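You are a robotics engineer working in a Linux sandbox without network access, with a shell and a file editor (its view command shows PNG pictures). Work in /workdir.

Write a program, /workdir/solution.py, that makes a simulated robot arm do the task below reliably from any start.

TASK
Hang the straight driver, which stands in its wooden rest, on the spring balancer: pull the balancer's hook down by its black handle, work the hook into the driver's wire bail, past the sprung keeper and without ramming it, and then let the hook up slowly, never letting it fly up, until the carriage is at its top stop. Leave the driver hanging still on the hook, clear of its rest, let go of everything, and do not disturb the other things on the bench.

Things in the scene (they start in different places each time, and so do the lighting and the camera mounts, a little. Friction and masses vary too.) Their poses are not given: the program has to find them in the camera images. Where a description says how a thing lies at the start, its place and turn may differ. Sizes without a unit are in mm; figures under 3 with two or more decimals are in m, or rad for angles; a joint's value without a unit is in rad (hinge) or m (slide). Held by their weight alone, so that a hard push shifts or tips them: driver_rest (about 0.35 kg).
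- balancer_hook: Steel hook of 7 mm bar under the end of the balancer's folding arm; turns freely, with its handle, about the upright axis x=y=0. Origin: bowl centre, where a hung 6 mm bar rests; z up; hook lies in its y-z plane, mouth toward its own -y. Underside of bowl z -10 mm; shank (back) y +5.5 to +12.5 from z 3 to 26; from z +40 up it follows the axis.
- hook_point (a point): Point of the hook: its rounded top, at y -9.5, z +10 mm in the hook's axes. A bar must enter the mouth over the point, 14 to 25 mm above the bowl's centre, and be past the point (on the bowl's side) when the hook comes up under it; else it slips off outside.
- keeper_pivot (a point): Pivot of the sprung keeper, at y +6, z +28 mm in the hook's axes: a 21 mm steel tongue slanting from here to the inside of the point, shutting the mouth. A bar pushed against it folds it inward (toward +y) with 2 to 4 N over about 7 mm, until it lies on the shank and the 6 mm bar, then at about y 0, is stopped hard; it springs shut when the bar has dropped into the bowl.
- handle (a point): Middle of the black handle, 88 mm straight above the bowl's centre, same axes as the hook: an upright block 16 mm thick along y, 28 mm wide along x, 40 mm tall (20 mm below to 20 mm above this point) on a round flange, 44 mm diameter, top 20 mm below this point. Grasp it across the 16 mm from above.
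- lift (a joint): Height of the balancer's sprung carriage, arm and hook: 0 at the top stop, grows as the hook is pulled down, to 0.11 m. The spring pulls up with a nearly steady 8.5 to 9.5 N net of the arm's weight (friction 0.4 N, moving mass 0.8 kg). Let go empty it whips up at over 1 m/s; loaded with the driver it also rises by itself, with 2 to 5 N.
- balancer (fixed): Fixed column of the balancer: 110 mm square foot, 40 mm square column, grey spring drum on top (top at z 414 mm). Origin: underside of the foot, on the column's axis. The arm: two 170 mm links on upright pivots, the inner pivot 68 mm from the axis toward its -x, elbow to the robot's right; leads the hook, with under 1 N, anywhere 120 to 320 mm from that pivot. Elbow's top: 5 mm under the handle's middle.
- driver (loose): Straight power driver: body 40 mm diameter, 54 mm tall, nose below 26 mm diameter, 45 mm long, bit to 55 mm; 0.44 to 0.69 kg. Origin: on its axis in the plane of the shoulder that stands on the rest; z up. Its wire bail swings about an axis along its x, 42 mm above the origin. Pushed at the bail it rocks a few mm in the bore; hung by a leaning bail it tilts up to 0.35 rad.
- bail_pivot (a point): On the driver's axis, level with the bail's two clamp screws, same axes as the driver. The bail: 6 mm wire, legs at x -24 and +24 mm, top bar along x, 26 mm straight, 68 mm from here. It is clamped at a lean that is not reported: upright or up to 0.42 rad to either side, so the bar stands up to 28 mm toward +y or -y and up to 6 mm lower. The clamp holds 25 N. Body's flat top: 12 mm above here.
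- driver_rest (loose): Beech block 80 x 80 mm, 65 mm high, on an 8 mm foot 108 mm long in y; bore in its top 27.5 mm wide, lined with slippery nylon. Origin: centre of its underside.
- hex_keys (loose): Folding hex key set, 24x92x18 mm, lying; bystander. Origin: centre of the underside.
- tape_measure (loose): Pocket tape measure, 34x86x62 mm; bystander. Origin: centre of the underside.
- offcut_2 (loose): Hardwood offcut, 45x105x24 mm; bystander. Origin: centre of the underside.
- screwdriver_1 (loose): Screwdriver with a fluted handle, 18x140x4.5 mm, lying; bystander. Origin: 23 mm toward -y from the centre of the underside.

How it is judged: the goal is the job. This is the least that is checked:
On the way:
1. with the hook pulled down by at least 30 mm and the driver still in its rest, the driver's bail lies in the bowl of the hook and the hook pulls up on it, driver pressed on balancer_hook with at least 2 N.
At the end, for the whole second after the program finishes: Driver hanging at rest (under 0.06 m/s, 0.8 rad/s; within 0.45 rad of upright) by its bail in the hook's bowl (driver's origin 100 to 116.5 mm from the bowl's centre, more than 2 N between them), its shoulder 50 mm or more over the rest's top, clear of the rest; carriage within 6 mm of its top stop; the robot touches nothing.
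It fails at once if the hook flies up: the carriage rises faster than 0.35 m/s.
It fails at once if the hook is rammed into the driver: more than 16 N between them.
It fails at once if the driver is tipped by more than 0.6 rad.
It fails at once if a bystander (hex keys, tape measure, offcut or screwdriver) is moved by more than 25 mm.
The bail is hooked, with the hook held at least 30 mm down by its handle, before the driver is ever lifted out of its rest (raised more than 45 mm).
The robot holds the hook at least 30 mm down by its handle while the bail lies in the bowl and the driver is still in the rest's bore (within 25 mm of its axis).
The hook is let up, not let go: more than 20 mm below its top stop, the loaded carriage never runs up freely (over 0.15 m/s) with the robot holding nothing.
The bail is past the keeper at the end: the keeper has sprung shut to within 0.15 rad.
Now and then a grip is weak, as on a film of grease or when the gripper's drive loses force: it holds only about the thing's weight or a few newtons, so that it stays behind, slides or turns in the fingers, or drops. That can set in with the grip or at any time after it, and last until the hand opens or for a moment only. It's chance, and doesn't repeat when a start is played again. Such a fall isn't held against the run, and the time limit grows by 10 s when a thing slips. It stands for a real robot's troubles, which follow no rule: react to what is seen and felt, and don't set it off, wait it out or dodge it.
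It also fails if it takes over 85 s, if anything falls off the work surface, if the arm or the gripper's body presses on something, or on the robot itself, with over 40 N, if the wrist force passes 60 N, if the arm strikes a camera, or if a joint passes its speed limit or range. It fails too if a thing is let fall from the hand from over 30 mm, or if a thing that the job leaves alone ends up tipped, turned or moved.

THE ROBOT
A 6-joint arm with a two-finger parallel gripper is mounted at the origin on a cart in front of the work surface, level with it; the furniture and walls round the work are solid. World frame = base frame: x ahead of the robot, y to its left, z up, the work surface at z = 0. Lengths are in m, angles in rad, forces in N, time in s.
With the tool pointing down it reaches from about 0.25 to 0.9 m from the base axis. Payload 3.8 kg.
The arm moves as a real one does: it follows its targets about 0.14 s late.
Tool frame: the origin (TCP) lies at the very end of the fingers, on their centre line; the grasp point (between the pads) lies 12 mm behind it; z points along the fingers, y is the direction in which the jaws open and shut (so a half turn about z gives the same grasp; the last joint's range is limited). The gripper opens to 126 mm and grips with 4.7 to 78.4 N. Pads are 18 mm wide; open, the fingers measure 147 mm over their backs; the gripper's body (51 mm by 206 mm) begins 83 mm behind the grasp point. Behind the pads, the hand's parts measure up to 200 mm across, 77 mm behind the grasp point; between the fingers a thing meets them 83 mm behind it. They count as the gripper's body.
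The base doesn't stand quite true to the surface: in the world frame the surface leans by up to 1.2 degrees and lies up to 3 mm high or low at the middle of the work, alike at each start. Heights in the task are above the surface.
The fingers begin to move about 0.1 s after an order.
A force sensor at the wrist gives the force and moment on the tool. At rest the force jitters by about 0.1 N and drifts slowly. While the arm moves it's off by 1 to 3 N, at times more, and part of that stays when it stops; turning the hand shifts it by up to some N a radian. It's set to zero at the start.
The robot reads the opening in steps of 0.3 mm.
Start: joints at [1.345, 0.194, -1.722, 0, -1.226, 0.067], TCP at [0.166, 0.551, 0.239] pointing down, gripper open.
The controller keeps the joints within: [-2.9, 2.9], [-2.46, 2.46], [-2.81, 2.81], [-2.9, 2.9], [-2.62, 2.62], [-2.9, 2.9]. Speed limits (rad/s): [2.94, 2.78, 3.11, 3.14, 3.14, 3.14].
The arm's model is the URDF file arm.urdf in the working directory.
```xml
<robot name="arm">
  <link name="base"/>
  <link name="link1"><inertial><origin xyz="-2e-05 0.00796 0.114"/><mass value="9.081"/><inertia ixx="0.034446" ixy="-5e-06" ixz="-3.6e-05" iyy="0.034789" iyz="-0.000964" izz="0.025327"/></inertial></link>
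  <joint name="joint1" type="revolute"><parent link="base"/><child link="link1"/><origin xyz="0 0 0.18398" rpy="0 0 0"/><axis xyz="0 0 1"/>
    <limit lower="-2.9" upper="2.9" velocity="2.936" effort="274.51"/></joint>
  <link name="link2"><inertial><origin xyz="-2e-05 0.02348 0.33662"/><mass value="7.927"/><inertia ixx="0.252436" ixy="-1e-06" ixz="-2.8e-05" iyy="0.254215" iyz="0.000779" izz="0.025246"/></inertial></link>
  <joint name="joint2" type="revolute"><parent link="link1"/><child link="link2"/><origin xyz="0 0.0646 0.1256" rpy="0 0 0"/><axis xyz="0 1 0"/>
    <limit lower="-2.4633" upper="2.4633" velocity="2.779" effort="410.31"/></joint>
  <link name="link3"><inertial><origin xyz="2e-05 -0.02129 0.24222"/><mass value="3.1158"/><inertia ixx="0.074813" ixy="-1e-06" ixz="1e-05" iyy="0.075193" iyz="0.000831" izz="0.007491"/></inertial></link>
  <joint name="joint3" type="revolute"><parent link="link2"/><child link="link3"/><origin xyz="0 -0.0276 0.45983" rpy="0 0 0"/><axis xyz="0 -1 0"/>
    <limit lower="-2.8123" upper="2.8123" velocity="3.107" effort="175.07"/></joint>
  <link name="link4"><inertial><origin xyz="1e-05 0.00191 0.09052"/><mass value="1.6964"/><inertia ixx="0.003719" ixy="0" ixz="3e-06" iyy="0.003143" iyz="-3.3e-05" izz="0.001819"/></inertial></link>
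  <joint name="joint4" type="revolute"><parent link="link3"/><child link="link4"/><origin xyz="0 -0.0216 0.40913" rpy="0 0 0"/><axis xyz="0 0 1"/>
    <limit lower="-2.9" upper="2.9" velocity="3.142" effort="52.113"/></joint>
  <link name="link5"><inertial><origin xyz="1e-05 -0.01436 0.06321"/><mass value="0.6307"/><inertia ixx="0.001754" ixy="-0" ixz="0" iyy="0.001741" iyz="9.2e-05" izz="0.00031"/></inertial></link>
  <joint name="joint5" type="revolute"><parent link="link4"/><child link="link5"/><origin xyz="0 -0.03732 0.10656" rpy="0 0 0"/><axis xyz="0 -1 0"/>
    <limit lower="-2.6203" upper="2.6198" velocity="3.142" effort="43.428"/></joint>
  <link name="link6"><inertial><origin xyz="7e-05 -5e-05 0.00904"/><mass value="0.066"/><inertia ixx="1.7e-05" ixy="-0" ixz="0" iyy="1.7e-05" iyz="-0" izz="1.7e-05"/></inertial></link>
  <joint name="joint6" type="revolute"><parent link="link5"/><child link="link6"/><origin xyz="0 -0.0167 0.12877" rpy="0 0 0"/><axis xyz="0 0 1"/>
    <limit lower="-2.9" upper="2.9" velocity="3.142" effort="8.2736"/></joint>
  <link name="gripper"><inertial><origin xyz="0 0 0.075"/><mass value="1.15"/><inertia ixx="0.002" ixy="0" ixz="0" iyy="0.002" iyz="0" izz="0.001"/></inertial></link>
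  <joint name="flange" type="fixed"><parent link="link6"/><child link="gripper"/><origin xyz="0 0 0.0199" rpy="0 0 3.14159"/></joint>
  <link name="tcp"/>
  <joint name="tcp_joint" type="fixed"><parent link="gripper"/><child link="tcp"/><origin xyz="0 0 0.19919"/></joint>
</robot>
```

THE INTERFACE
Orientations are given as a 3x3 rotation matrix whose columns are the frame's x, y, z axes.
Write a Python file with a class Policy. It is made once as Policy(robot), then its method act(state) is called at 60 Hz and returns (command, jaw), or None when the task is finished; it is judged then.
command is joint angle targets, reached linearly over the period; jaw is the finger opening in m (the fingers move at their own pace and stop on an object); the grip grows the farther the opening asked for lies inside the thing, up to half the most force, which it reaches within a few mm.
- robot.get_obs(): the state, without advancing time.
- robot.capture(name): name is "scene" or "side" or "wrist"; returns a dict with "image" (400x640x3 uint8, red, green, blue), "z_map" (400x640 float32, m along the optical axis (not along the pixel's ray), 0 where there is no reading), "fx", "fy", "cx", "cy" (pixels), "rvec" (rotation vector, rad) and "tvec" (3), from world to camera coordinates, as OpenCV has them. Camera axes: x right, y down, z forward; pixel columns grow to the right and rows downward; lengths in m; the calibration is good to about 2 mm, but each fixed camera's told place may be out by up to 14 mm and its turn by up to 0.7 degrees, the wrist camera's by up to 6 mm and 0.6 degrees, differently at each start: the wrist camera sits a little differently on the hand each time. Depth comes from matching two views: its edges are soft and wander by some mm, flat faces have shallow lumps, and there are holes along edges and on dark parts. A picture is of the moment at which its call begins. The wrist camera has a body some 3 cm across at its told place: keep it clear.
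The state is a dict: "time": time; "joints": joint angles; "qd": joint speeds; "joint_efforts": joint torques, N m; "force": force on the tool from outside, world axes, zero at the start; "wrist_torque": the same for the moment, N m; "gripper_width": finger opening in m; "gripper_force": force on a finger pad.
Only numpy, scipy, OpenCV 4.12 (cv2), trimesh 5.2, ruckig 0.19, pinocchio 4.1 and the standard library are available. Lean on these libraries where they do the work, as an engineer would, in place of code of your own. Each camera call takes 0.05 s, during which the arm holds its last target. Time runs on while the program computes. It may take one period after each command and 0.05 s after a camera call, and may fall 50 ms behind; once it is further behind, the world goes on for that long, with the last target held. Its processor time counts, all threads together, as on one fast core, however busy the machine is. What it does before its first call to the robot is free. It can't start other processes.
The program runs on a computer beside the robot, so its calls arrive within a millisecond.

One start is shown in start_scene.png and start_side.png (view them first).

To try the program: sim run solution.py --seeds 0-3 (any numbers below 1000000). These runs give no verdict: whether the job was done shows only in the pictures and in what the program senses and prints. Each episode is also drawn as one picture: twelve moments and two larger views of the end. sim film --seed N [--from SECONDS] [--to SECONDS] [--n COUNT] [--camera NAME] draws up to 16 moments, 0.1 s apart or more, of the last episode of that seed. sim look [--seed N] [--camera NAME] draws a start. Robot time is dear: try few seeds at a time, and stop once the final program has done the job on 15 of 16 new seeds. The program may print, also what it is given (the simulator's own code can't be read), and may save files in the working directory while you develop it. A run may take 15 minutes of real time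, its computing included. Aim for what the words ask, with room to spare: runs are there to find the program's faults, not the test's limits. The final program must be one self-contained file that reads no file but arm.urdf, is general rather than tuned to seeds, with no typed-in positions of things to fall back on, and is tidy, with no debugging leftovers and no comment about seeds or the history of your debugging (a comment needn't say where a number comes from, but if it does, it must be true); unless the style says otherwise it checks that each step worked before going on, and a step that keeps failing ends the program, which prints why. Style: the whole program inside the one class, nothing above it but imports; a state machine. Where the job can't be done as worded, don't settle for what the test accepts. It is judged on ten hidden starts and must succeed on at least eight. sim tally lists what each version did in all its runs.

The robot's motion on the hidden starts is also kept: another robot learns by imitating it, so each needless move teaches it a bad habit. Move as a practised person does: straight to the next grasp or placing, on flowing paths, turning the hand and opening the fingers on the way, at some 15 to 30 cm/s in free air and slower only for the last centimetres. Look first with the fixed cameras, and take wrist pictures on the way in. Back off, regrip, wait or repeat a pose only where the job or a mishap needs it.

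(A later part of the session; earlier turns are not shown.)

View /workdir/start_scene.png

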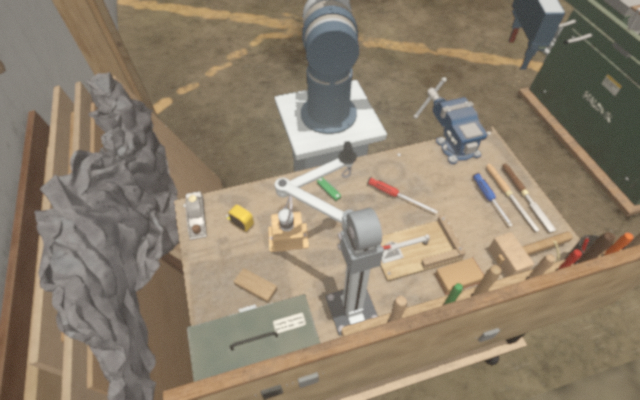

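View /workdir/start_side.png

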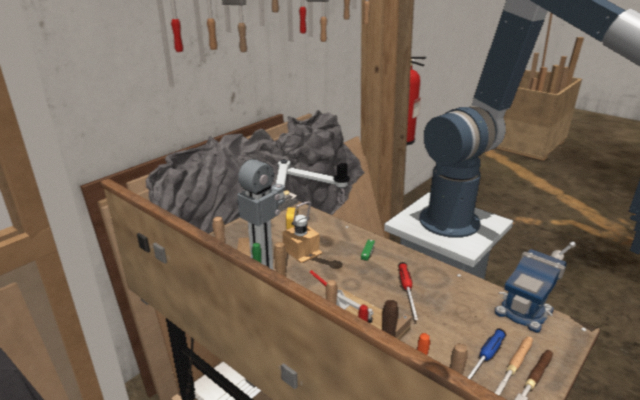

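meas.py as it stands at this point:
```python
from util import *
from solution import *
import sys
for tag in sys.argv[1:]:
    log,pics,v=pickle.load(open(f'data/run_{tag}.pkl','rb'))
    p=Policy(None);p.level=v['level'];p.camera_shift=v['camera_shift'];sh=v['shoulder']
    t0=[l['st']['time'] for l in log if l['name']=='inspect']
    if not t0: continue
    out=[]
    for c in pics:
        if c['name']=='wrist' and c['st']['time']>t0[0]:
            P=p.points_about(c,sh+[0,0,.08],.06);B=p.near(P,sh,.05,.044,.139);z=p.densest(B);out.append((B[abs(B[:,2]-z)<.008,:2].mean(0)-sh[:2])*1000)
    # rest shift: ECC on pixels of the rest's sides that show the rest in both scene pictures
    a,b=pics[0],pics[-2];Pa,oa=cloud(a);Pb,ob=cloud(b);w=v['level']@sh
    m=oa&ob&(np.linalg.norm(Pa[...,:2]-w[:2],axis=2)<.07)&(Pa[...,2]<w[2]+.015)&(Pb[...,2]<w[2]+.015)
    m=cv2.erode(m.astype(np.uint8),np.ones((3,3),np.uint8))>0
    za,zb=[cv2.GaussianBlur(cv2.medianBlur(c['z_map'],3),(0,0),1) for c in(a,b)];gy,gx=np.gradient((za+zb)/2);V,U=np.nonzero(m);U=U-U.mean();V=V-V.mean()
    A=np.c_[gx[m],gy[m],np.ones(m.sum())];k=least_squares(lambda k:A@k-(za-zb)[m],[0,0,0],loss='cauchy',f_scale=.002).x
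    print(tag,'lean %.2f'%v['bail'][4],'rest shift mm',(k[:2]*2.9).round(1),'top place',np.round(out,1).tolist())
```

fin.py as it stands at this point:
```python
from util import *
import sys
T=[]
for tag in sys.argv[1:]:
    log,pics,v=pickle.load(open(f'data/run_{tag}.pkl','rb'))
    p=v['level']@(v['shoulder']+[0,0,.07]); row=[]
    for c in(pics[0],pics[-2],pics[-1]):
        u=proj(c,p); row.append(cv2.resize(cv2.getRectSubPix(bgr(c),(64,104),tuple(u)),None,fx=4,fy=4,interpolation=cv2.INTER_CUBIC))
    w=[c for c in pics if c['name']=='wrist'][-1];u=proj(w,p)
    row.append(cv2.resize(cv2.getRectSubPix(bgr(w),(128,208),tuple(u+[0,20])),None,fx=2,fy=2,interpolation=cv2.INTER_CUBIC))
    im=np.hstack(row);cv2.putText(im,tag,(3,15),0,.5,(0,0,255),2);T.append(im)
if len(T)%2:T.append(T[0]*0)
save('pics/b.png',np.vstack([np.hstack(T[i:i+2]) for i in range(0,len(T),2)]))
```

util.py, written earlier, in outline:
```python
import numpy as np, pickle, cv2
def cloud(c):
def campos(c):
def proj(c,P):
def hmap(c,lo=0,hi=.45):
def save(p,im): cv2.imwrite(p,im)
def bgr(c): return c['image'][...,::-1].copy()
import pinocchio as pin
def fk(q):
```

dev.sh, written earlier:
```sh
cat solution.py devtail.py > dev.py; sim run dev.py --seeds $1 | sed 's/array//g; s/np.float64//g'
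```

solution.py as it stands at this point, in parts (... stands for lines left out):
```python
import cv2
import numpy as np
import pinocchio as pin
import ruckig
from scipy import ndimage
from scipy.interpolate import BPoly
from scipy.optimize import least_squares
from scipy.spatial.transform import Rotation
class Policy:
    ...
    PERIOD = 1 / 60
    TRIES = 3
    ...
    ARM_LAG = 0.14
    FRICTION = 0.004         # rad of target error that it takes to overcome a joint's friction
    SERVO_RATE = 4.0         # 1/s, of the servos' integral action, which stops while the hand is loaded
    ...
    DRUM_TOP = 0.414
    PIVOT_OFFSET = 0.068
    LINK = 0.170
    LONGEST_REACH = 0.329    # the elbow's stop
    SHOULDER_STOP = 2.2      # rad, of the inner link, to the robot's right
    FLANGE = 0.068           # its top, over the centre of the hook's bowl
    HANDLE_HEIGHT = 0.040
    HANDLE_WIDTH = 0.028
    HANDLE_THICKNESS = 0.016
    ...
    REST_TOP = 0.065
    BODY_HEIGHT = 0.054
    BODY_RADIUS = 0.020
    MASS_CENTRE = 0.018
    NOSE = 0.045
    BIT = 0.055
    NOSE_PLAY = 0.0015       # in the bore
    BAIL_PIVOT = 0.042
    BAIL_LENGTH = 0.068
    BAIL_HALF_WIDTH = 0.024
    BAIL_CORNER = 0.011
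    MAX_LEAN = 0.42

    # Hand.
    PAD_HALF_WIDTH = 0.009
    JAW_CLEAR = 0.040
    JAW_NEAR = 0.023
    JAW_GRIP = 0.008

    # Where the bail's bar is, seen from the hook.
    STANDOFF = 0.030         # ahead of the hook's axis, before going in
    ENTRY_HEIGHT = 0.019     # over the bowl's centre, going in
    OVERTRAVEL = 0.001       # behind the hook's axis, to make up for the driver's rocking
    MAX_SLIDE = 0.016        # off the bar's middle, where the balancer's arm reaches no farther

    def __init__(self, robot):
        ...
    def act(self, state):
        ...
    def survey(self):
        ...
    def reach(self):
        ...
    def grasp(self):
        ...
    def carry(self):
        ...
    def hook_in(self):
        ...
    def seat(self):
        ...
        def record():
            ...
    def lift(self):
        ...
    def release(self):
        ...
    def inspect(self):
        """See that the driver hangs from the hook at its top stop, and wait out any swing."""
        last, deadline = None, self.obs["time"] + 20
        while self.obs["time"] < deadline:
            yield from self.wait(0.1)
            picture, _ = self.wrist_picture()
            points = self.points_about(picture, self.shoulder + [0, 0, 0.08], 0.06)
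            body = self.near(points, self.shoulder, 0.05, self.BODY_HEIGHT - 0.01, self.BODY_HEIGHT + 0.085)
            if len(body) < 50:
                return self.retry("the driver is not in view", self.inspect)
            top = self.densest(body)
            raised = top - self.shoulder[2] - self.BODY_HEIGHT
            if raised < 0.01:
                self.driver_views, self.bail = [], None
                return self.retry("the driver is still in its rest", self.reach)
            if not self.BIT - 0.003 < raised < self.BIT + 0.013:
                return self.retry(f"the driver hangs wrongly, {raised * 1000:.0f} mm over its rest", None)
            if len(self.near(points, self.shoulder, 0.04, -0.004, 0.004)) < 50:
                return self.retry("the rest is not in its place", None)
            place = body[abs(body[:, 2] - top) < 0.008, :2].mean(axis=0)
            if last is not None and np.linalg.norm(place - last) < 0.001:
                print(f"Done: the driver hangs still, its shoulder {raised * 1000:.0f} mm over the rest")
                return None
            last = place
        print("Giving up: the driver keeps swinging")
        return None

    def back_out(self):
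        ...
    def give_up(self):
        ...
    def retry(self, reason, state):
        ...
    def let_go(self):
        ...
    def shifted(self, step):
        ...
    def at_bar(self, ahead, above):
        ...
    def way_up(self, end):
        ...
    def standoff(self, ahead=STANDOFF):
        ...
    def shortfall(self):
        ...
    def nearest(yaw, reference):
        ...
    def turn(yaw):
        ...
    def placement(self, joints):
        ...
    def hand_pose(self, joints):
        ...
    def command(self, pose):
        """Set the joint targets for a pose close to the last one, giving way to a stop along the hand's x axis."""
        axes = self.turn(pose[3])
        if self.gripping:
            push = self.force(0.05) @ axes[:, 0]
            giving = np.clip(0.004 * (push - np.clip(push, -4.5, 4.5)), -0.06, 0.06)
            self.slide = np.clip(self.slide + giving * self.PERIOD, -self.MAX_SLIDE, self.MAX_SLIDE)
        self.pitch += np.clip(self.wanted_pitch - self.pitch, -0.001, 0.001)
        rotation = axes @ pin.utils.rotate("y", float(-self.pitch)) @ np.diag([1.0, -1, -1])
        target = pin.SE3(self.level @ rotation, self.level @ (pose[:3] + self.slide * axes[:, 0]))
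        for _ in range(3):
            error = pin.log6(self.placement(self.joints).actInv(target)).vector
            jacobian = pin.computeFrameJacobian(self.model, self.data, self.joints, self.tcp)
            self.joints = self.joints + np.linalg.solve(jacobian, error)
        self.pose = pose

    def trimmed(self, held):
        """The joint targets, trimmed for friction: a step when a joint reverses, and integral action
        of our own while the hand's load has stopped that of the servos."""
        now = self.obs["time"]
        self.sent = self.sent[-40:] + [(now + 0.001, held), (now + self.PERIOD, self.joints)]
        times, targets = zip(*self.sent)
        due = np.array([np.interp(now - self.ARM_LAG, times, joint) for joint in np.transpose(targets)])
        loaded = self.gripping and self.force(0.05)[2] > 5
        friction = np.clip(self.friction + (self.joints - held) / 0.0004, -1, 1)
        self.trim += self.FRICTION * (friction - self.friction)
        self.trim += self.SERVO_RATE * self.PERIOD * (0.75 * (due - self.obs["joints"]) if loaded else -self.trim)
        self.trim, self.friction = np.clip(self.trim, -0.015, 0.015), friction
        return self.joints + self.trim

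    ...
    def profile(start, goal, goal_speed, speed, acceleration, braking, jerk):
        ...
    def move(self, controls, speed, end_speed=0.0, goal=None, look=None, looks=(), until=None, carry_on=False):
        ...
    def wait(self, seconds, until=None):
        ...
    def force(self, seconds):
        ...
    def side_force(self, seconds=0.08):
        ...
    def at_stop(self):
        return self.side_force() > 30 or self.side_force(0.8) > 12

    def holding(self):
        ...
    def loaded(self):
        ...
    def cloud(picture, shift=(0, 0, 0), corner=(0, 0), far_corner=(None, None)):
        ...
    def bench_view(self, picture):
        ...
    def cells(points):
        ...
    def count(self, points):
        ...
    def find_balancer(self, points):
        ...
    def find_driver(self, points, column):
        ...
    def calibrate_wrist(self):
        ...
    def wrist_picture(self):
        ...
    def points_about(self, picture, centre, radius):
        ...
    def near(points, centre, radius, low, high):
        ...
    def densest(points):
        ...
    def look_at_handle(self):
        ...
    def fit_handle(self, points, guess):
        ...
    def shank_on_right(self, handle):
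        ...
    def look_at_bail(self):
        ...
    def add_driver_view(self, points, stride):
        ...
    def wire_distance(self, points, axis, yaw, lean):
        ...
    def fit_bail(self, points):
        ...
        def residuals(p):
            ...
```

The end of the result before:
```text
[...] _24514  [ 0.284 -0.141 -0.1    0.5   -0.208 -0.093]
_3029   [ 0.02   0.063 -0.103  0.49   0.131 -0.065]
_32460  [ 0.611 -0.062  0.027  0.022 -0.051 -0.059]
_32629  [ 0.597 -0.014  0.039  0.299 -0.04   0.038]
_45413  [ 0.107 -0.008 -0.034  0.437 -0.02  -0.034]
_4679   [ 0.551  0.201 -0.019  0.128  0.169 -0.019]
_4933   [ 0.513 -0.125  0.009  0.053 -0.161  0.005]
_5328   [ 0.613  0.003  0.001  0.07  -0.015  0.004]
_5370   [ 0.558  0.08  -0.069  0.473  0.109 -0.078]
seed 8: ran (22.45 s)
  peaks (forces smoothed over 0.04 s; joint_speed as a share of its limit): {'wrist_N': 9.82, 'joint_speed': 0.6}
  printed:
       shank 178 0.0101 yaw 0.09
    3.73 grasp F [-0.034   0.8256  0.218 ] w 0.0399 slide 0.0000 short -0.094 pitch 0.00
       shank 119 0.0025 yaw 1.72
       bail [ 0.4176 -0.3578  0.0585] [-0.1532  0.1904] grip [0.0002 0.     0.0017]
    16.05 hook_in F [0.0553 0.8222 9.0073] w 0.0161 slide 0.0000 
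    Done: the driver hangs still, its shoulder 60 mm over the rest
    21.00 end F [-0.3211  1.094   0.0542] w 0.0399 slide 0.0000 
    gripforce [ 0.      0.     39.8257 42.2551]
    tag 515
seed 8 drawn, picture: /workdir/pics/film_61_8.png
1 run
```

```bash
cd /workdir; bash dev.sh 156,146,141,135,138,0 | tee out.txt; T=$(grep tag out.txt | awk '{print $2}'); python meas.py $T; python fin.py $T
```

View /workdir/pics/b.png

```text
seed 156: ran (12.32 s)
  peaks (forces smoothed over 0.04 s; joint_speed as a share of its limit): {'wrist_N': 9.85, 'joint_speed': 0.27}
  printed:
       shank 167 0.0113 yaw -0.00
    3.55 grasp F [ 0.051  -0.6403  0.412 ] w 0.0399 slide 0.0000 short -0.048 pitch 0.00
       bail [ 0.372  -0.2343  0.0598] [0.3541 0.0701] grip [-0.001   0.     -0.0009]
    5.75 hook_in F [-0.0855  0.14    8.4293] w 0.0158 slide 0.0000 
    Done: the driver hangs still, its shoulder 59 mm over the rest
    10.87 end F [ 0.098  -0.3339 -0.0075] w 0.0399 slide 0.0000 
    gripforce [40.2976 41.0608 42.0444 42.9228]
    tag 1449
seed 146: ran (12.88 s)
  peaks (forces smoothed over 0.04 s; joint_speed as a share of its limit): {'wrist_N': 9.82, 'joint_speed': 0.29}
  printed:
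       shank 179 0.0089 yaw -0.35
    3.62 grasp F [ 0.1944 -0.0109  0.4515] w 0.0399 slide 0.0000 short -0.018 pitch 0.00
       bail [ 0.3895 -0.3787  0.0617] [0.4588 0.0985] grip [0.0002 0.     0.0008]
    6.65 hook_in F [1.6486 0.7886 9.3343] w 0.0158 slide 0.0000 
    Done: the driver hangs still, its shoulder 58 mm over the rest
    11.43 end F [-0.0188  0.0543  0.4505] w 0.0399 slide 0.0000 
    gripforce [40.2348 40.3227 40.7195 41.0396]
    tag 1322
seed 141: ran (18.43 s)
  peaks (forces smoothed over 0.04 s; joint_speed as a share of its limit): {'wrist_N': 24.15, 'joint_speed': 0.32}
  printed:
       shank 191 0.0099 yaw -0.24
    3.57 grasp F [0.9678 0.2392 0.2226] w 0.0399 slide 0.0000 short 0.013 pitch 0.04
       bail [ 0.5167 -0.2844  0.063 ] [ 0.2376 -0.1329] grip [0.0003 0.     0.0033]
    7.58 hook_in F [-0.4511  0.7661  9.6418] w 0.0158 slide 0.0000 
    Trying again: the hook was stopped before the keeper had folded
    8.33 back_out F [-18.0574   4.6392   8.5454] w 0.0158 slide -0.0160 
       bail [ 0.5169 -0.2843  0.063 ] [ 0.2532 -0.1494] grip [0.0004 0.     0.0034]
       bail [ 0.5172 -0.2846  0.0629] [ 0.2494 -0.1442] grip [0.0004 0.     0.0034]
    10.12 hook_in F [0.0701 1.4722 9.7198] w 0.0158 slide -0.0160 
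    Done: the driver hangs still, its shoulder 58 mm over the rest
    16.98 end F [ 0.3805  0.4108 -0.2892] w 0.0399 slide 0.0000 
    gripforce [39.7394 39.9448 40.4076 41.4849]
    tag 493
seed 135: ran (11.6 s)
  peaks (forces smoothed over 0.04 s; joint_speed as a share of its limit): {'wrist_N': 10.32, 'joint_speed': 0.4}
  printed:
       shank 143 0.0105 yaw 0.06
    3.70 grasp F [-0.7074  1.2825 -1.0702] w 0.0399 slide 0.0000 short -0.048 pitch 0.15
       bail [ 0.5758 -0.1878  0.0545] [-0.0073 -0.0766] grip [-0.0003  0.     -0.0071]
    5.35 hook_in F [-0.9261  2.5653  8.5279] w 0.0158 slide 0.0000 
    Done: the driver hangs still, its shoulder 59 mm over the rest
    10.15 end F [ 0.3731  0.0229 -0.2963] w 0.0399 slide 0.0000 
    gripforce [39.5103 39.5889 39.7784 40.0438]
    tag 1758
seed 138: ran (12.0 s)
  peaks (forces smoothed over 0.04 s; joint_speed as a share of its limit): {'wrist_N': 10.12, 'joint_speed': 0.39}
  printed:
       shank 189 0.0109 yaw 0.25
    3.90 grasp F [-0.3502 -1.0187 -0.3581] w 0.0399 slide 0.0000 short -0.089 pitch 0.00
       bail [ 0.4163 -0.2949  0.0591] [-0.1173  0.2007] grip [-0.0013  0.      0.0008]
    5.58 hook_in F [ 0.3182 -1.1608  8.498 ] w 0.0164 slide 0.0000 
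    Done: the driver hangs still, its shoulder 60 mm over the rest
    10.55 end F [-0.0587 -0.7919  0.0849] w 0.0399 slide 0.0000 
    gripforce [38.8791 38.9163 39.9253 41.1668]
    tag 1113
seed 0: ran (6.43 s)
  peaks (forces smoothed over 0.04 s; joint_speed as a share of its limit): {'wrist_N': 1.37, 'joint_speed': 0.36}
  printed:
       shank 141 0.0109 yaw 0.06
    Giving up: the balancer's arm cannot bring the hook to where the driver stands
    3.55 give_up F [ 1.234  -0.405  -1.0131] w 0.0399 slide 0.0000 
    5.03 end F [ 1.0679 -0.7558 -0.0372] w 0.0399 slide 0.0000 
    gripforce [0. 0. 0. 0.]
    tag 1013
seed 0 drawn, picture: /workdir/pics/film_67_0.png
seed 135 drawn, picture: /workdir/pics/film_67_135.png
seed 138 drawn, picture: /workdir/pics/film_67_138.png
seed 141 drawn, picture: /workdir/pics/film_67_141.png
seed 146 drawn, picture: /workdir/pics/film_67_146.png
seed 156 drawn, picture: /workdir/pics/film_67_156.png
6 run
1449 lean 0.07 rest shift mm [0.6 1.1] top place [[5.6, -0.0], [6.9, -0.2], [6.5, 1.6], [5.7, 1.5]]
1322 lean 0.10 rest shift mm [0.8 1.4] top place [[5.4, -3.2], [6.1, -3.5]]
493 lean -0.14 rest shift mm [-3.8 -3.2] top place [[-15.3, 13.3], [-16.5, 13.8], [-14.0, 13.6], [-12.7, 13.2], [-14.9, 13.7], [-16.5, 13.6], [-14.3, 13.5], [-12.7, 13.3], [-14.2, 13.2], [-16.1, 13.9], [-15.0, 13.8], [-12.7, 13.6], [-14.3, 13.9], [-15.8, 13.6], [-15.3, 13.9]]
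1758 lean -0.08 rest shift mm [0.7 0.6] top place [[4.1, 9.8], [3.9, 9.5]]
1113 lean 0.20 rest shift mm [-0.2  0.6] top place [[5.8, -0.9], [5.2, -0.2]]
```

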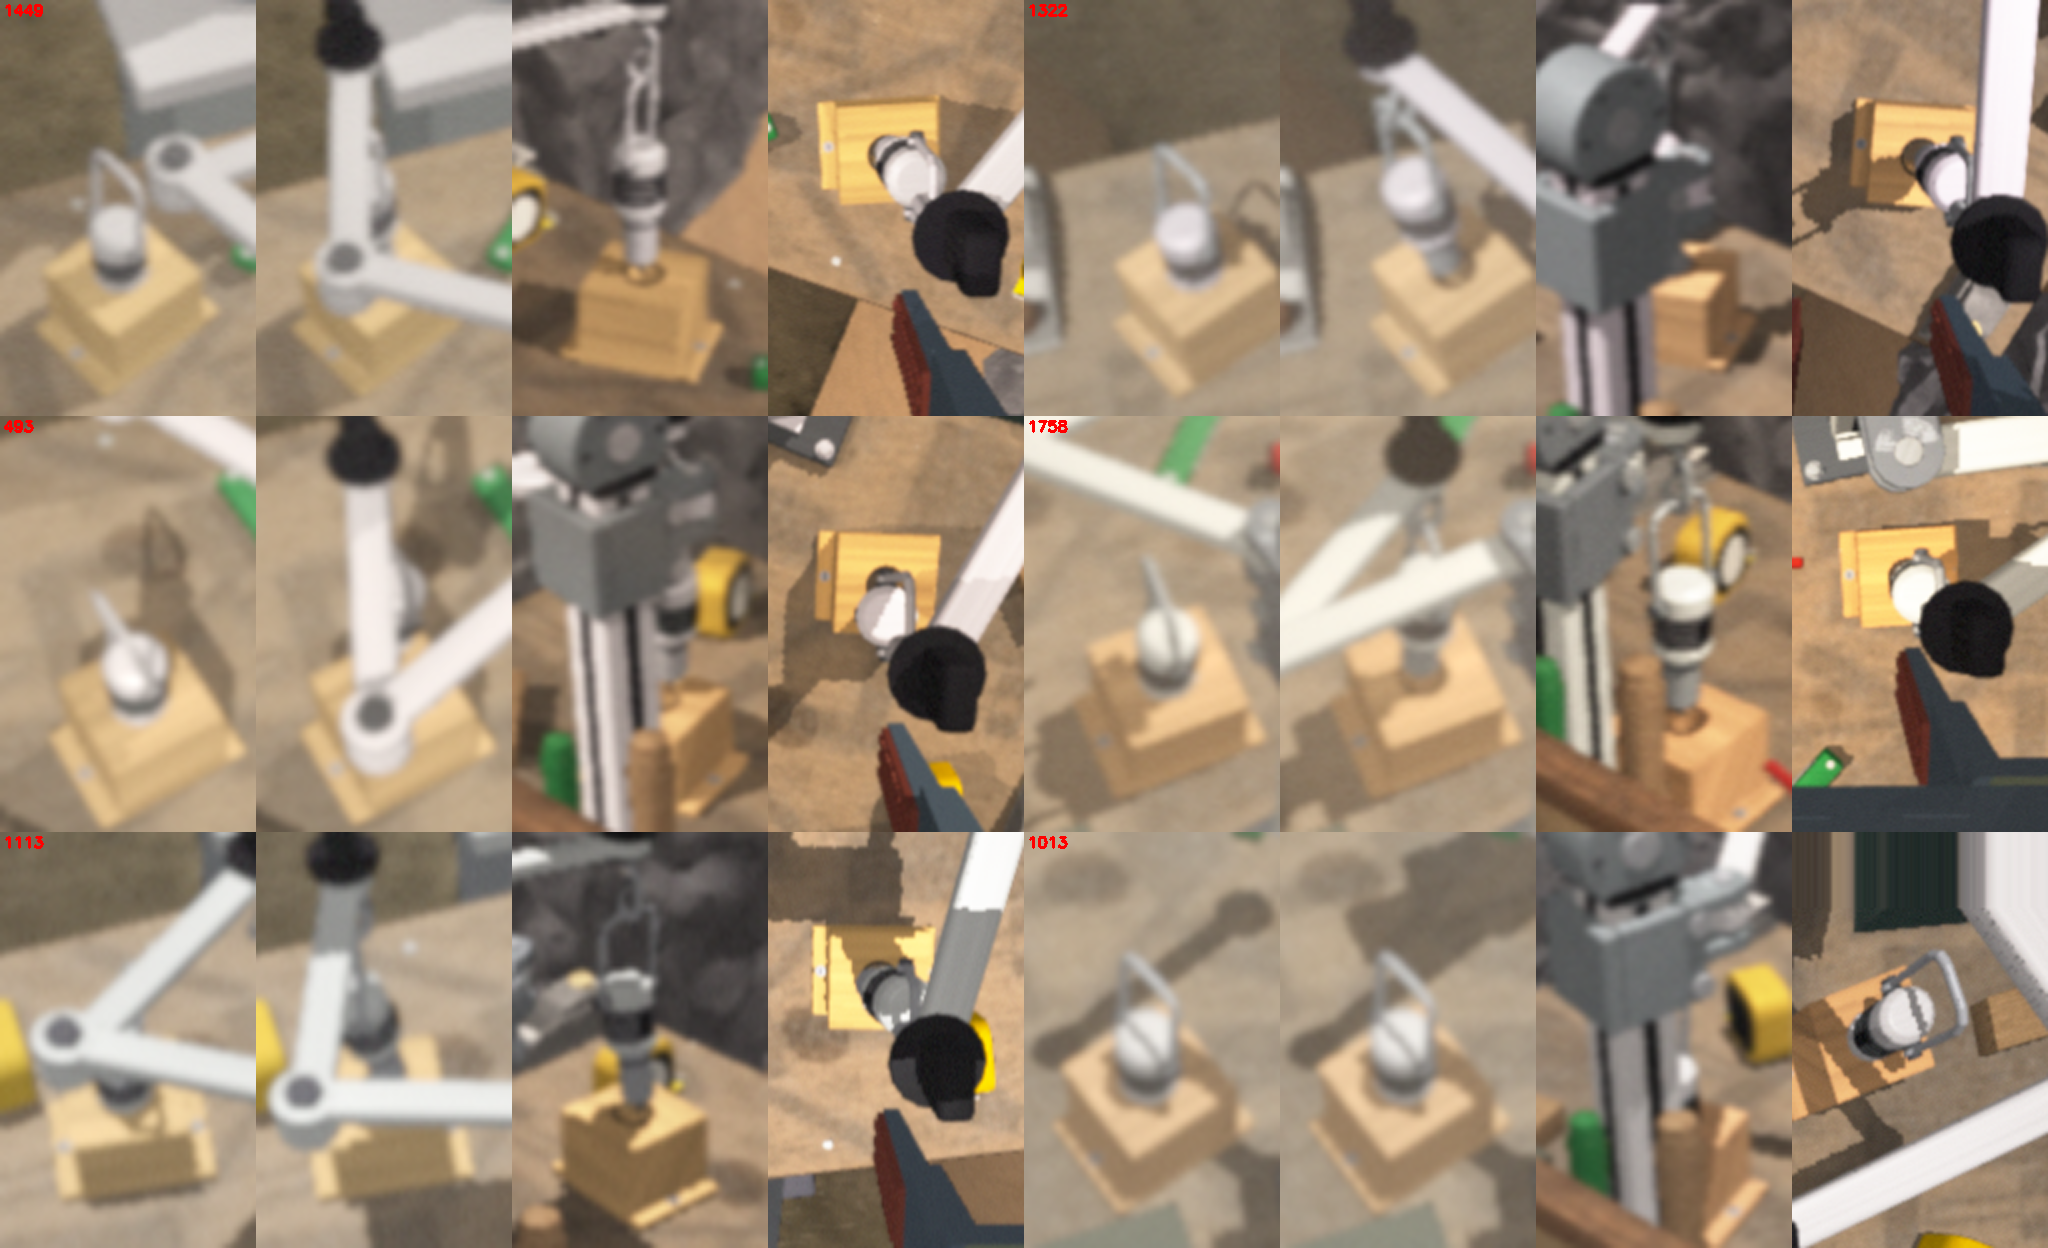

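```bash
cd /workdir; python - <<'E'
from util import *
log,pics,v=pickle.load(open('data/run_493.pkl','rb'))
b=v['bail'];c,s=np.cos(b[3]),np.sin(b[3]);R=np.array([[c,-s,0],[s,c,0],[0,0,1]]);bar=b[:3]+R@[0,np.sin(b[4]),np.cos(b[4])]*.068
for i,l in enumerate(log):
    t=l['st']['time']
    if (7.5<t<8.6 and i%4==0) or (10.3<t<13.5 and i%9==0): print(round(t,2),l['name'],((l['pose'][:3]-bar-[0,0,.068])@R*1000).round(1),(l['F']@R).round(1),(l['trim']*1000).round(0))
E
```

```text
7.52 carry [ -0.7  40.8 -18.1] [-0.5  1.2  9.9] [-0.  0.  6.  0. -8. -0.]
7.58 hook_in [ -0.   36.6 -18.5] [-0.2  0.8  9.3] [-0.  1.  6.  0. -8. -0.]
7.65 hook_in [ -1.   34.2 -19.1] [-6.3  4.1  9.6] [-0.  1.  6.  0. -8. -0.]
7.72 hook_in [ -2.   32.4 -19.7] [-8.7  6.1  9.1] [-0.  1.  7.  0. -7. -0.]
7.78 hook_in [ -3.   30.6 -20.2] [-10.5   8.4   9.2] [ 0.  1.  7.  1. -6. -0.]
7.85 hook_in [ -4.1  28.6 -20.4] [-12.7   9.1   9.1] [ 0.  0.  8.  1. -5. -0.]
7.92 hook_in [ -5.3  26.3 -20.4] [-13.7   9.5   9.1] [ 0. -3.  4.  1. -4. -0.]
7.98 hook_in [ -6.9  23.9 -20.3] [-11.2   8.4   8.4] [ 0. -4.  4.  1. -3.  0.]
8.05 hook_in [ -8.6  21.7 -20.2] [-4.1  3.9  8.5] [ 0.  1. 10.  1. -2.  0.]
8.12 hook_in [ -9.9  19.3 -19.8] [-2.4  3.2  8.2] [ 0.  1. 10.  1. -1.  0.]
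8.18 hook_in [-10.7  16.3 -18.7] [-12.6   7.1  10. ] [ 0.  1. 10.  1. -0.  0.]
8.25 hook_in [-11.4  13.7 -18.7] [-20.8  11.3  10.2] [ 0. -7.  2.  1.  2.  0.]
8.32 hook_in [-12.8  11.5 -19.2] [-14.9   8.5   7.5] [ 1.  1. 11.  1.  1.  0.]
8.38 back_out [-14.7   9.  -18.9] [-3.   2.9  7.2] [ 4. -2.  7.  1.  2.  4.]
8.45 back_out [-15.7   6.5 -18.3] [-3.5  3.   6.9] [ 8. -7.  3.  0.  6.  8.]
8.52 back_out [-15.8   6.1 -18.1] [-4.5  3.6  8.3] [ 8. -6.  3. -1. 10.  7.]
8.58 back_out [-15.6   5.8 -18.1] [-9.8  5.2  8.8] [ 8. -6.  3. -3. 10.  6.]
10.45 hook_in [-16.3  22.8 -19. ] [-0.1  1.6  9.2] [-0.  1.  6. -1. -9. -0.]
10.6 hook_in [-16.4  17.6 -18.9] [0.3 0.9 8.9] [-0.  1.  6.  0. -9. -0.]
10.75 hook_in [-16.1  12.7 -19. ] [0.4 1.6 8.5] [-0.  1.  6.  0. -9. -0.]
10.9 hook_in [-16.    7.5 -19. ] [0.9 1.2 9. ] [-0.  1.  6.  0. -9. -0.]
11.05 hook_in [-16.9   3.2 -19.4] [-4.6  4.   8.9] [-0.  1.  6.  0. -8. -0.]
11.2 seat [-17.8   0.6 -20.1] [-7.4  5.2  8.6] [-0. -3.  7.  0. -7. -0.]
11.35 seat [-17.8   0.2 -19.8] [-8.7  5.4  7.6] [ 0. -7.  8. -1. -5.  3.]
11.5 seat [-17.7   0.2 -16.7] [-10.4   6.2   6.8] [ 0. -8.  9. -3. -4.  7.]
11.65 seat [-17.6   0.1 -10.3] [-13.8   7.8   7.5] [ 5. -9.  9. -5. -2.  6.]
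11.8 seat [-17.4   0.   -3.7] [-16.    6.4   7.2] [ 9. -9. 10. -7. -1.  5.]
11.95 seat [-16.9   2.1   1.2] [-12.4   5.8   1.8] [ 6. -5.  6. -5. -1.  3.]
12.1 seat [-16.9   3.4   4.4] [-3.1  2.5  1.3] [ 3. -3.  3. -3. -0.  1.]
12.25 lift [-17.    3.9   9.8] [1.1 0.6 0.4] [ 2. -2.  2. -1. -0.  1.]
12.4 lift [-16.1   5.8  18.8] [-1.9  1.6  0.9] [ 1. -1.  1. -1. -0.  0.]
12.55 lift [-15.2   8.   25.7] [-0.6  0.6  1.2] [ 0. -0.  1. -0. -0.  0.]
12.7 lift [-14.9  10.7  31.4] [ 0.8 -0.3  1.2] [ 0. -0. -0. -0. -0.  0.]
12.85 lift [-15.1  14.5  36.1] [0.9 0.7 1.7] [ 0. -0.  0. -0. -0.  0.]
13.0 lift [-15.7  16.6  41.4] [1.8 0.2 1.3] [-0. -0.  0. -0. -0.  0.]
13.15 lift [-15.7  16.6  47.6] [1.1 1.4 1.7] [-0. -0.  0. -0. -0.  0.]
13.3 release [-15.7  16.6  53.3] [0.5 0.8 1.9] [-0. -0.  0. -0. -0.  0.]
13.45 release [-15.6  16.5  58.7] [ 1.1 -0.6  0.6] [-0. -0.  0. -0. -0.  0.]
```

```bash
cd /workdir; python - <<'E'
s=open('solution.py').read()
def rep(a,b,n=1):
    global s
    assert s.count(a)==n,(a,s.count(a)); s=s.replace(a,b)
def between(a,b,new):
    global s
    i=s.index(a); j=s.index(b,i); s=s[:i]+new+s[j:]
rep('''        return self.side_force() > 30 or self.side_force(0.8) > 12
''','''        """Whether the balancer's arm holds the hand back by more than it can give way."""
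        return self.side_force() > 30 or (abs(self.slide) >= self.MAX_SLIDE and self.side_force(0.3) > 13)
''')
rep("loaded = self.gripping and self.force(0.05)[2] > 5\n","pulled = self.gripping and self.force(0.05)[2] > 5\n        error = 0.75 * (due - self.obs[\"joints\"]) if self.side_force() < self.GIVE_WAY else 0\n")
rep('''(0.75 * (due - self.obs["joints"]) if loaded else -self.trim)''','''(error if pulled else -self.trim)''')
rep("np.clip(push, -4.5, 4.5)","np.clip(push, -self.GIVE_WAY, self.GIVE_WAY)")
rep("    JAW_GRIP = 0.008\n","    JAW_GRIP = 0.008\n    GIVE_WAY = 4.5           # N; more side force than this comes from a stop of the balancer's arm\n")
rep('''        last, deadline = None, self.obs["time"] + 20
''','''        places, deadline = [], self.obs["time"] + 30
''')
between('''            place = body[''','''        print("Giving up: the driver keeps''','''            places.append(body[abs(body[:, 2] - top) < 0.008, :2].mean(axis=0))
            if len(places) >= 3 and np.linalg.norm(np.ptp(places[-3:], axis=0)) < 0.002:  # over half a swing
                print(f"Done: the driver hangs still, its shoulder {raised * 1000:.0f} mm over the rest")
                return None
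''')
open('solution.py','w').write(s)
E
sed -n 1,345p solution.py
```

```text
import cv2
import numpy as np
import pinocchio as pin
import ruckig
from scipy import ndimage
from scipy.interpolate import BPoly
from scipy.optimize import least_squares
from scipy.spatial.transform import Rotation


class Policy:
    """Hangs the driver on the spring balancer.

    A state machine: survey, reach, grasp, carry, hook_in, seat, lift, release, inspect, with
    back_out and give_up for mishaps. Each state is a generator that yields once per control
    period and returns the next state.

    Places are in the bench frame (the world frame, turned level with the bench). A pose is
    (x, y, z, yaw) of the fingertips, pointing down, with the jaws closing across the yaw direction;
    the hook is held with its mouth to the hand's right. The fingertips bear on the handle's flange,
    so the spring cannot pull the handle through a weak grip.
    """

    PERIOD = 1 / 60
    TRIES = 3

    # Joint servos.
    ARM_LAG = 0.14
    FRICTION = 0.004         # rad of target error that it takes to overcome a joint's friction
    SERVO_RATE = 4.0         # 1/s, of the servos' integral action, which stops while the hand is loaded

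    # Balancer.
    DRUM_TOP = 0.414
    PIVOT_OFFSET = 0.068
    LINK = 0.170
    LONGEST_REACH = 0.329    # the elbow's stop
    SHOULDER_STOP = 2.2      # rad, of the inner link, to the robot's right
    FLANGE = 0.068           # its top, over the centre of the hook's bowl
    HANDLE_HEIGHT = 0.040
    HANDLE_WIDTH = 0.028
    HANDLE_THICKNESS = 0.016

    # Driver; heights are over its shoulder, which stands on the rest's top.
    REST_TOP = 0.065
    BODY_HEIGHT = 0.054
    BODY_RADIUS = 0.020
    MASS_CENTRE = 0.018
    NOSE = 0.045
    BIT = 0.055
    NOSE_PLAY = 0.0015       # in the bore
    BAIL_PIVOT = 0.042
    BAIL_LENGTH = 0.068
    BAIL_HALF_WIDTH = 0.024
    BAIL_CORNER = 0.011
    MAX_LEAN = 0.42

    # Hand.
    PAD_HALF_WIDTH = 0.009
    JAW_CLEAR = 0.040
    JAW_NEAR = 0.023
    JAW_GRIP = 0.008
    GIVE_WAY = 4.5           # N; more side force than this comes from a stop of the balancer's arm

    # Where the bail's bar is, seen from the hook.
    STANDOFF = 0.030         # ahead of the hook's axis, before going in
    ENTRY_HEIGHT = 0.019     # over the bowl's centre, going in
    OVERTRAVEL = 0.001       # behind the hook's axis, to make up for the driver's rocking
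    MAX_SLIDE = 0.016        # off the bar's middle, where the balancer's arm reaches no farther

    def __init__(self, robot):
        self.robot = robot
        self.model = pin.buildModelFromUrdf("arm.urdf")
        self.data = self.model.createData()
        self.tcp = self.model.getFrameId("tcp")

        self.obs = None
        self.forces = []                  # wrist force history, bench axes
        self.pose = self.joints = self.jaw = None   # what is being asked for
        self.sent = []                    # (time, joints) of the recent targets, before trimming
        self.trim = np.zeros(6)
        self.friction = np.zeros(6)       # share of each joint's friction that is met, -1 to 1
        self.pitch = self.wanted_pitch = 0.0   # the hand leans back to keep its camera off the drum
        self.slide = 0.0                  # given way along the hand's x axis, at a stop of the balancer's arm
        self.gripping = False
        self.speed = 0.0                  # along the path, handed from one move to the next
        self.left = 0.0                   # of the present move

        self.level = np.eye(3)            # bench axes in the world frame
        self.camera_shift = np.zeros(3)   # wrist camera's mounting error, in its own axes
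        self.outward = 0.0                # yaw from the base to the balancer's column
        self.balancer = None              # x, y of the arm's inner pivot from the driver, and its yaw
        self.handle = None                # pose of the flange's top, at the top stop
        self.handle_seen = False
        self.hook_views = []
        self.grip = np.zeros(3)           # flange's top, seen from the fingertips
        self.top = None                   # fingertip height at the top stop
        self.pull = None                  # upward wrist force with the empty hook
        self.shoulder = None              # driver's origin, standing in the rest
        self.driver_views = []
        self.bail = None                  # its yaw and lean

        self.failures = {}
        self.state = self.survey()

    def act(self, state):
        self.obs = state
        self.forces.append(state["force"] @ self.level)
        if self.joints is None:
            self.joints, self.jaw = np.array(state["joints"]), state["gripper_width"]
        held = self.joints
        while self.state is not None:
            try:
                next(self.state)
                return self.trimmed(held), self.jaw
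            except StopIteration as finished:
                self.state = finished.value() if finished.value else None
        return None

    # ------------------------------------------------------------------ states

    def survey(self):
        """Find the bench, the handle and the driver with the fixed cameras."""
        views = [self.bench_view(self.robot.capture(name)) for name in ("scene", "side")]
        slope_x, slope_y, bench = np.mean([plane for _, plane in views], axis=0)
        self.level = Rotation.from_rotvec([slope_y, -slope_x, 0]).as_matrix()
        self.pose = self.hand_pose(self.joints)
        sightings = []
        for points, _ in views:
            balancer = self.find_balancer(points)
            if balancer:
                sightings.append((*self.find_driver(points, balancer[0]), *balancer))
        if not any(score > 0.06 for score, *_ in sightings):
            return self.retry("the balancer and the driver are not in the pictures", self.survey)
        _, driver, column, yaw, handle_top = max(sightings, key=lambda sighting: sighting[0])
        self.outward = np.arctan2(column[1], column[0])
        self.balancer = column - self.PIVOT_OFFSET * self.turn(yaw)[:2, 0] - driver, yaw
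        self.wanted_pitch = np.interp(np.linalg.norm(column - driver), [0.15, 0.19], [0.15, 0])
        self.handle = np.r_[handle_top + [0, 0, bench - self.HANDLE_HEIGHT], self.outward]
        self.shoulder = np.r_[driver, bench + self.REST_TOP]
        self.calibrate_wrist()
        yield
        return self.reach

    def reach(self):
        """Sweep over to the handle, looking at it on the way, and come down astride it."""
        self.jaw, self.handle_seen, self.hook_views = self.JAW_CLEAR, False, []
        goal = lambda: self.handle + [0, 0, 0.009, 0]
        start, end = self.pose, goal()
        over = end + [0, 0, min(0.14, 0.07 + np.linalg.norm((end - start)[:2]) / 2), 0]
        rise = start + (over - start) * [0.35, 0.35, 0, 0.7]
        rise[2] = max(start[2], end[2] + 0.08)
        blind = yield from self.move([rise, over, end], 0.30, 0.03, goal, self.look_at_handle, (0.26, 0.18, 0.10),
                                     until=lambda: not self.handle_seen and self.left < 0.085)
        if blind:
            yield from self.move([self.handle + [0, 0, 0.14, 0]], 0.15)
            return self.retry("the wrist camera did not find the handle", self.reach)
        if self.shortfall() > self.MAX_SLIDE + 0.010:
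            print("Giving up: the balancer's arm cannot bring the hook to where the driver stands")
            return self.give_up
        return self.grasp

    def grasp(self):
        """Feel for the flange with the fingertips, then close on the handle."""
        self.jaw, no_load = self.JAW_NEAR, self.force(0.4)[2]
        touched = yield from self.move([self.handle - [0, 0, 0.016, 0]], 0.03,
                                       until=lambda: self.force(0.03)[2] > no_load + 5)
        self.top = self.hand_pose(self.obs["joints"])[2]
        if touched and abs(self.top - self.handle[2]) < 0.012:
            self.jaw = self.JAW_GRIP
            self.gripping = yield from self.wait(1.0, until=lambda: self.holding() and self.obs["gripper_force"] > 0.5)
            if self.gripping:
                self.grip = np.zeros(3)
                return self.carry
        yield from self.let_go()
        return self.retry("the fingers did not close on the handle", self.reach)

    def carry(self):
        """Pull the hook down and lead it to face the bail, looking at the bail on the way."""
        start, end = self.pose, self.standoff()
        ahead = self.STANDOFF + ((start - end)[:3] @ self.turn(end[3]))[1]
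        lead = self.standoff(np.clip(0.7 * ahead, 0.045, 0.06))
        if ahead > 0.035:
            controls = [start + (lead - start) * [0.4, 0.4, 0.7, 0.6], lead, end]
        else:
            over = np.r_[lead[:2], self.top - 0.003, lead[3]]
            controls = [over, over, lead, end]
        speed = np.interp(self.shortfall(), [-0.03, 0], [0.18, 0.07])
        slipped = lambda: not self.holding() or abs(self.grip[0]) > 0.008
        yield from self.move(controls, speed, 0.035, self.standoff, self.look_at_bail, (0.13, 0.07, 0.025),
                             until=lambda: slipped() or self.at_stop())
        if slipped():
            yield from self.let_go()
            return self.retry("the handle slipped in the fingers", self.reach)
        if self.at_stop():
            print("Giving up: the balancer's arm is at its stop short of the driver")
            return self.give_up
        if self.bail is None:
            yield from self.move([self.shifted([-0.04, 0, 0])], 0.15)
            self.look_at_bail()
            return self.retry("the bail is not in view", self.carry)
        return self.hook_in

    def hook_in(self):
        """Slide the hook's point under the bar until the bar has folded the keeper."""
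        began = len(self.forces)
        forward = -self.turn(self.bail[0])[:, 1]
        blocked = lambda: self.at_stop() or (self.force(0.15) @ forward < -6 and not self.slide)
        yield from self.move([self.at_bar(-self.OVERTRAVEL, self.ENTRY_HEIGHT)], 0.035, until=blocked)
        self.pull = np.median(self.forces[began:], axis=0)[2]
        if self.left > 0.003:
            return self.retry("the hook was stopped before the keeper had folded", self.back_out)
        return self.seat

    def seat(self):
        """Let the hook up under the bar; the driver's weight must come on as the bowl reaches it."""
        contact, trace = self.at_bar(0, 0)[2], []

        def record():
            trace.append((self.hand_pose(self.obs["joints"])[2] - contact, self.forces[-1][2]))
            return sum(rise > 0.005 for rise, _ in trace) >= 8

        yield from self.move(self.way_up(0.024), 0.04, 0.04, until=record, carry_on=True)
        rise, force = np.array(trace).T
        step = np.median(force[rise < max(-0.005, rise[0] + 0.001)]) - np.median(force[-8:])
        if step < 2:
            yield from self.wait(0.5)
            if not self.loaded():
                return self.retry("the hook came up empty", self.back_out)
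        return self.lift

    def lift(self):
        """Let the hook up slowly, with the driver on it, to just under the top stop."""
        yield from self.move(self.way_up(self.top - 0.003 - self.at_bar(0, 0)[2]), 0.04, 0.035,
                             until=lambda: self.side_force() > 25)
        if not (yield from self.wait(0.5, until=self.loaded)):
            return self.retry("the driver came off the hook", self.back_out)
        return self.release

    def release(self):
        """Leave the hook at its top stop."""
        yield from self.let_go()
        return self.inspect

    def inspect(self):
        """See that the driver hangs from the hook at its top stop, and wait out any swing."""
        places, deadline = [], self.obs["time"] + 30
        while self.obs["time"] < deadline:
            yield from self.wait(0.1)
            picture, _ = self.wrist_picture()
            points = self.points_about(picture, self.shoulder + [0, 0, 0.08], 0.06)
            body = self.near(points, self.shoulder, 0.05, self.BODY_HEIGHT - 0.01, self.BODY_HEIGHT + 0.085)
            if len(body) < 50:
                return self.retry("the driver is not in view", self.inspect)
            top = self.densest(body)
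            raised = top - self.shoulder[2] - self.BODY_HEIGHT
            if raised < 0.01:
                self.driver_views, self.bail = [], None
                return self.retry("the driver is still in its rest", self.reach)
            if not self.BIT - 0.003 < raised < self.BIT + 0.013:
                return self.retry(f"the driver hangs wrongly, {raised * 1000:.0f} mm over its rest", None)
            if len(self.near(points, self.shoulder, 0.04, -0.004, 0.004)) < 50:
                return self.retry("the rest is not in its place", None)
            places.append(body[abs(body[:, 2] - top) < 0.008, :2].mean(axis=0))
            if len(places) >= 3 and np.linalg.norm(np.ptp(places[-3:], axis=0)) < 0.002:  # over half a swing
                print(f"Done: the driver hangs still, its shoulder {raised * 1000:.0f} mm over the rest")
                return None
        print("Giving up: the driver keeps swinging")
        return None

    def back_out(self):
        """Draw the hook straight back from the bail and look afresh."""
        yield from self.move([self.shifted([0, 0.05, 0])], 0.06)
        self.driver_views, self.bail = [], None
        self.look_at_bail()
        return self.carry

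    def give_up(self):
        """Let the hook up before ending, so that it does not fly."""
        if self.side_force() > 8:
            yield from self.move([self.pose + np.r_[0.0004 * self.force(0.05)[:2], 0, 0]], 0.08)
        yield from self.let_go()
        return None

    def retry(self, reason, state):
        """The state to try again from, or give_up once the same step has failed too often."""
        self.failures[reason] = self.failures.get(reason, 0) + 1
        if state and self.failures[reason] < self.TRIES:
            print("Trying again:", reason)
            return state
        print("Giving up:", reason)
        return self.give_up if self.gripping else None

    def let_go(self):
        """Loosen the jaws, let the flange follow the fingertips to the top stop, and draw up and away."""
        if self.gripping and self.pose[2] < self.top - 0.005:
            yield from self.move([np.r_[self.pose[:2], self.top - 0.003, self.pose[3]]], 0.05, 0.035)
        if self.gripping:
            self.pose, self.slide = self.shifted([self.slide, 0, 0]), 0.0
            self.handle = self.shifted([self.grip[0], 0, self.handle[2] - self.pose[2]])
        self.jaw, self.gripping = self.JAW_NEAR, False
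        yield from self.move([self.shifted([0, 0, 0.009])], 0.035, 0.035)
        yield from self.wait(1.0, until=lambda: not self.holding())
        self.jaw = self.JAW_CLEAR
        yield from self.move([self.shifted(step) for step in ([0, 0, 0.05], [0, 0, 0.08], [0, 0.06, 0.08])], 0.20)

    # ------------------------------------------------------------------ places

    def shifted(self, step):
        """The present pose, moved by a step along the hand's own x, its left and up."""
        return self.pose + np.r_[self.turn(self.pose[3]) @ step, 0]

    def at_bar(self, ahead, above):
        """Hand pose with the standing driver's bar this far ahead of the hook's axis and above its bowl."""
        yaw, lean = self.bail
        bar = np.array([0, np.sin(lean), np.cos(lean)]) * self.BAIL_LENGTH + [0, 0, self.BAIL_PIVOT]
        flange = bar + [0, ahead, self.FLANGE - above]
        return np.r_[self.shoulder + self.turn(yaw) @ (flange - self.grip), yaw]

    def way_up(self, end):
        """Hand poses from the present height until the driver is raised by end.

        A driver tilts when hung by a leaning bail. The hook is led across as fast as the nose's play
        in the bore lets it, so that the nose neither pushes the rest along nor swings out of it.
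        """
        yaw, lean = self.bail
        bar_out, bar_up = self.BAIL_LENGTH * np.sin(lean), self.BAIL_PIVOT + self.BAIL_LENGTH * np.cos(lean)
        hanging_tilt = abs(np.arctan2(bar_out, bar_up - self.MASS_CENTRE))
        poses = []
        for raised in np.linspace(self.pose[2] - self.at_bar(0, 0)[2], end, 60)[1:]:
            carried = np.clip(raised / 0.005, 0, 1)
            in_bore = max(self.NOSE - raised, 0)
            tilt = carried * min(hanging_tilt, 0.8 * self.NOSE_PLAY / (in_bore + 0.004), 0.25)
            across = -np.sign(lean) * tilt * (bar_up + self.NOSE) * self.turn(yaw)[:, 1]
            poses.append(self.at_bar((carried - 1) * self.OVERTRAVEL, -raised) + np.r_[across, 0])
        return poses

    def standoff(self, ahead=STANDOFF):
        """Hand pose facing the bail; until that has been seen, one that is clear of any bail."""
        if self.bail is not None:
            return self.at_bar(ahead, self.ENTRY_HEIGHT)
        height = self.BAIL_PIVOT + self.BAIL_LENGTH + self.FLANGE - self.ENTRY_HEIGHT
        offset = [0, ahead + 2 * self.BODY_RADIUS, height]
        return np.r_[self.shoulder + self.turn(self.outward) @ offset, self.outward]

    def shortfall(self):
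```

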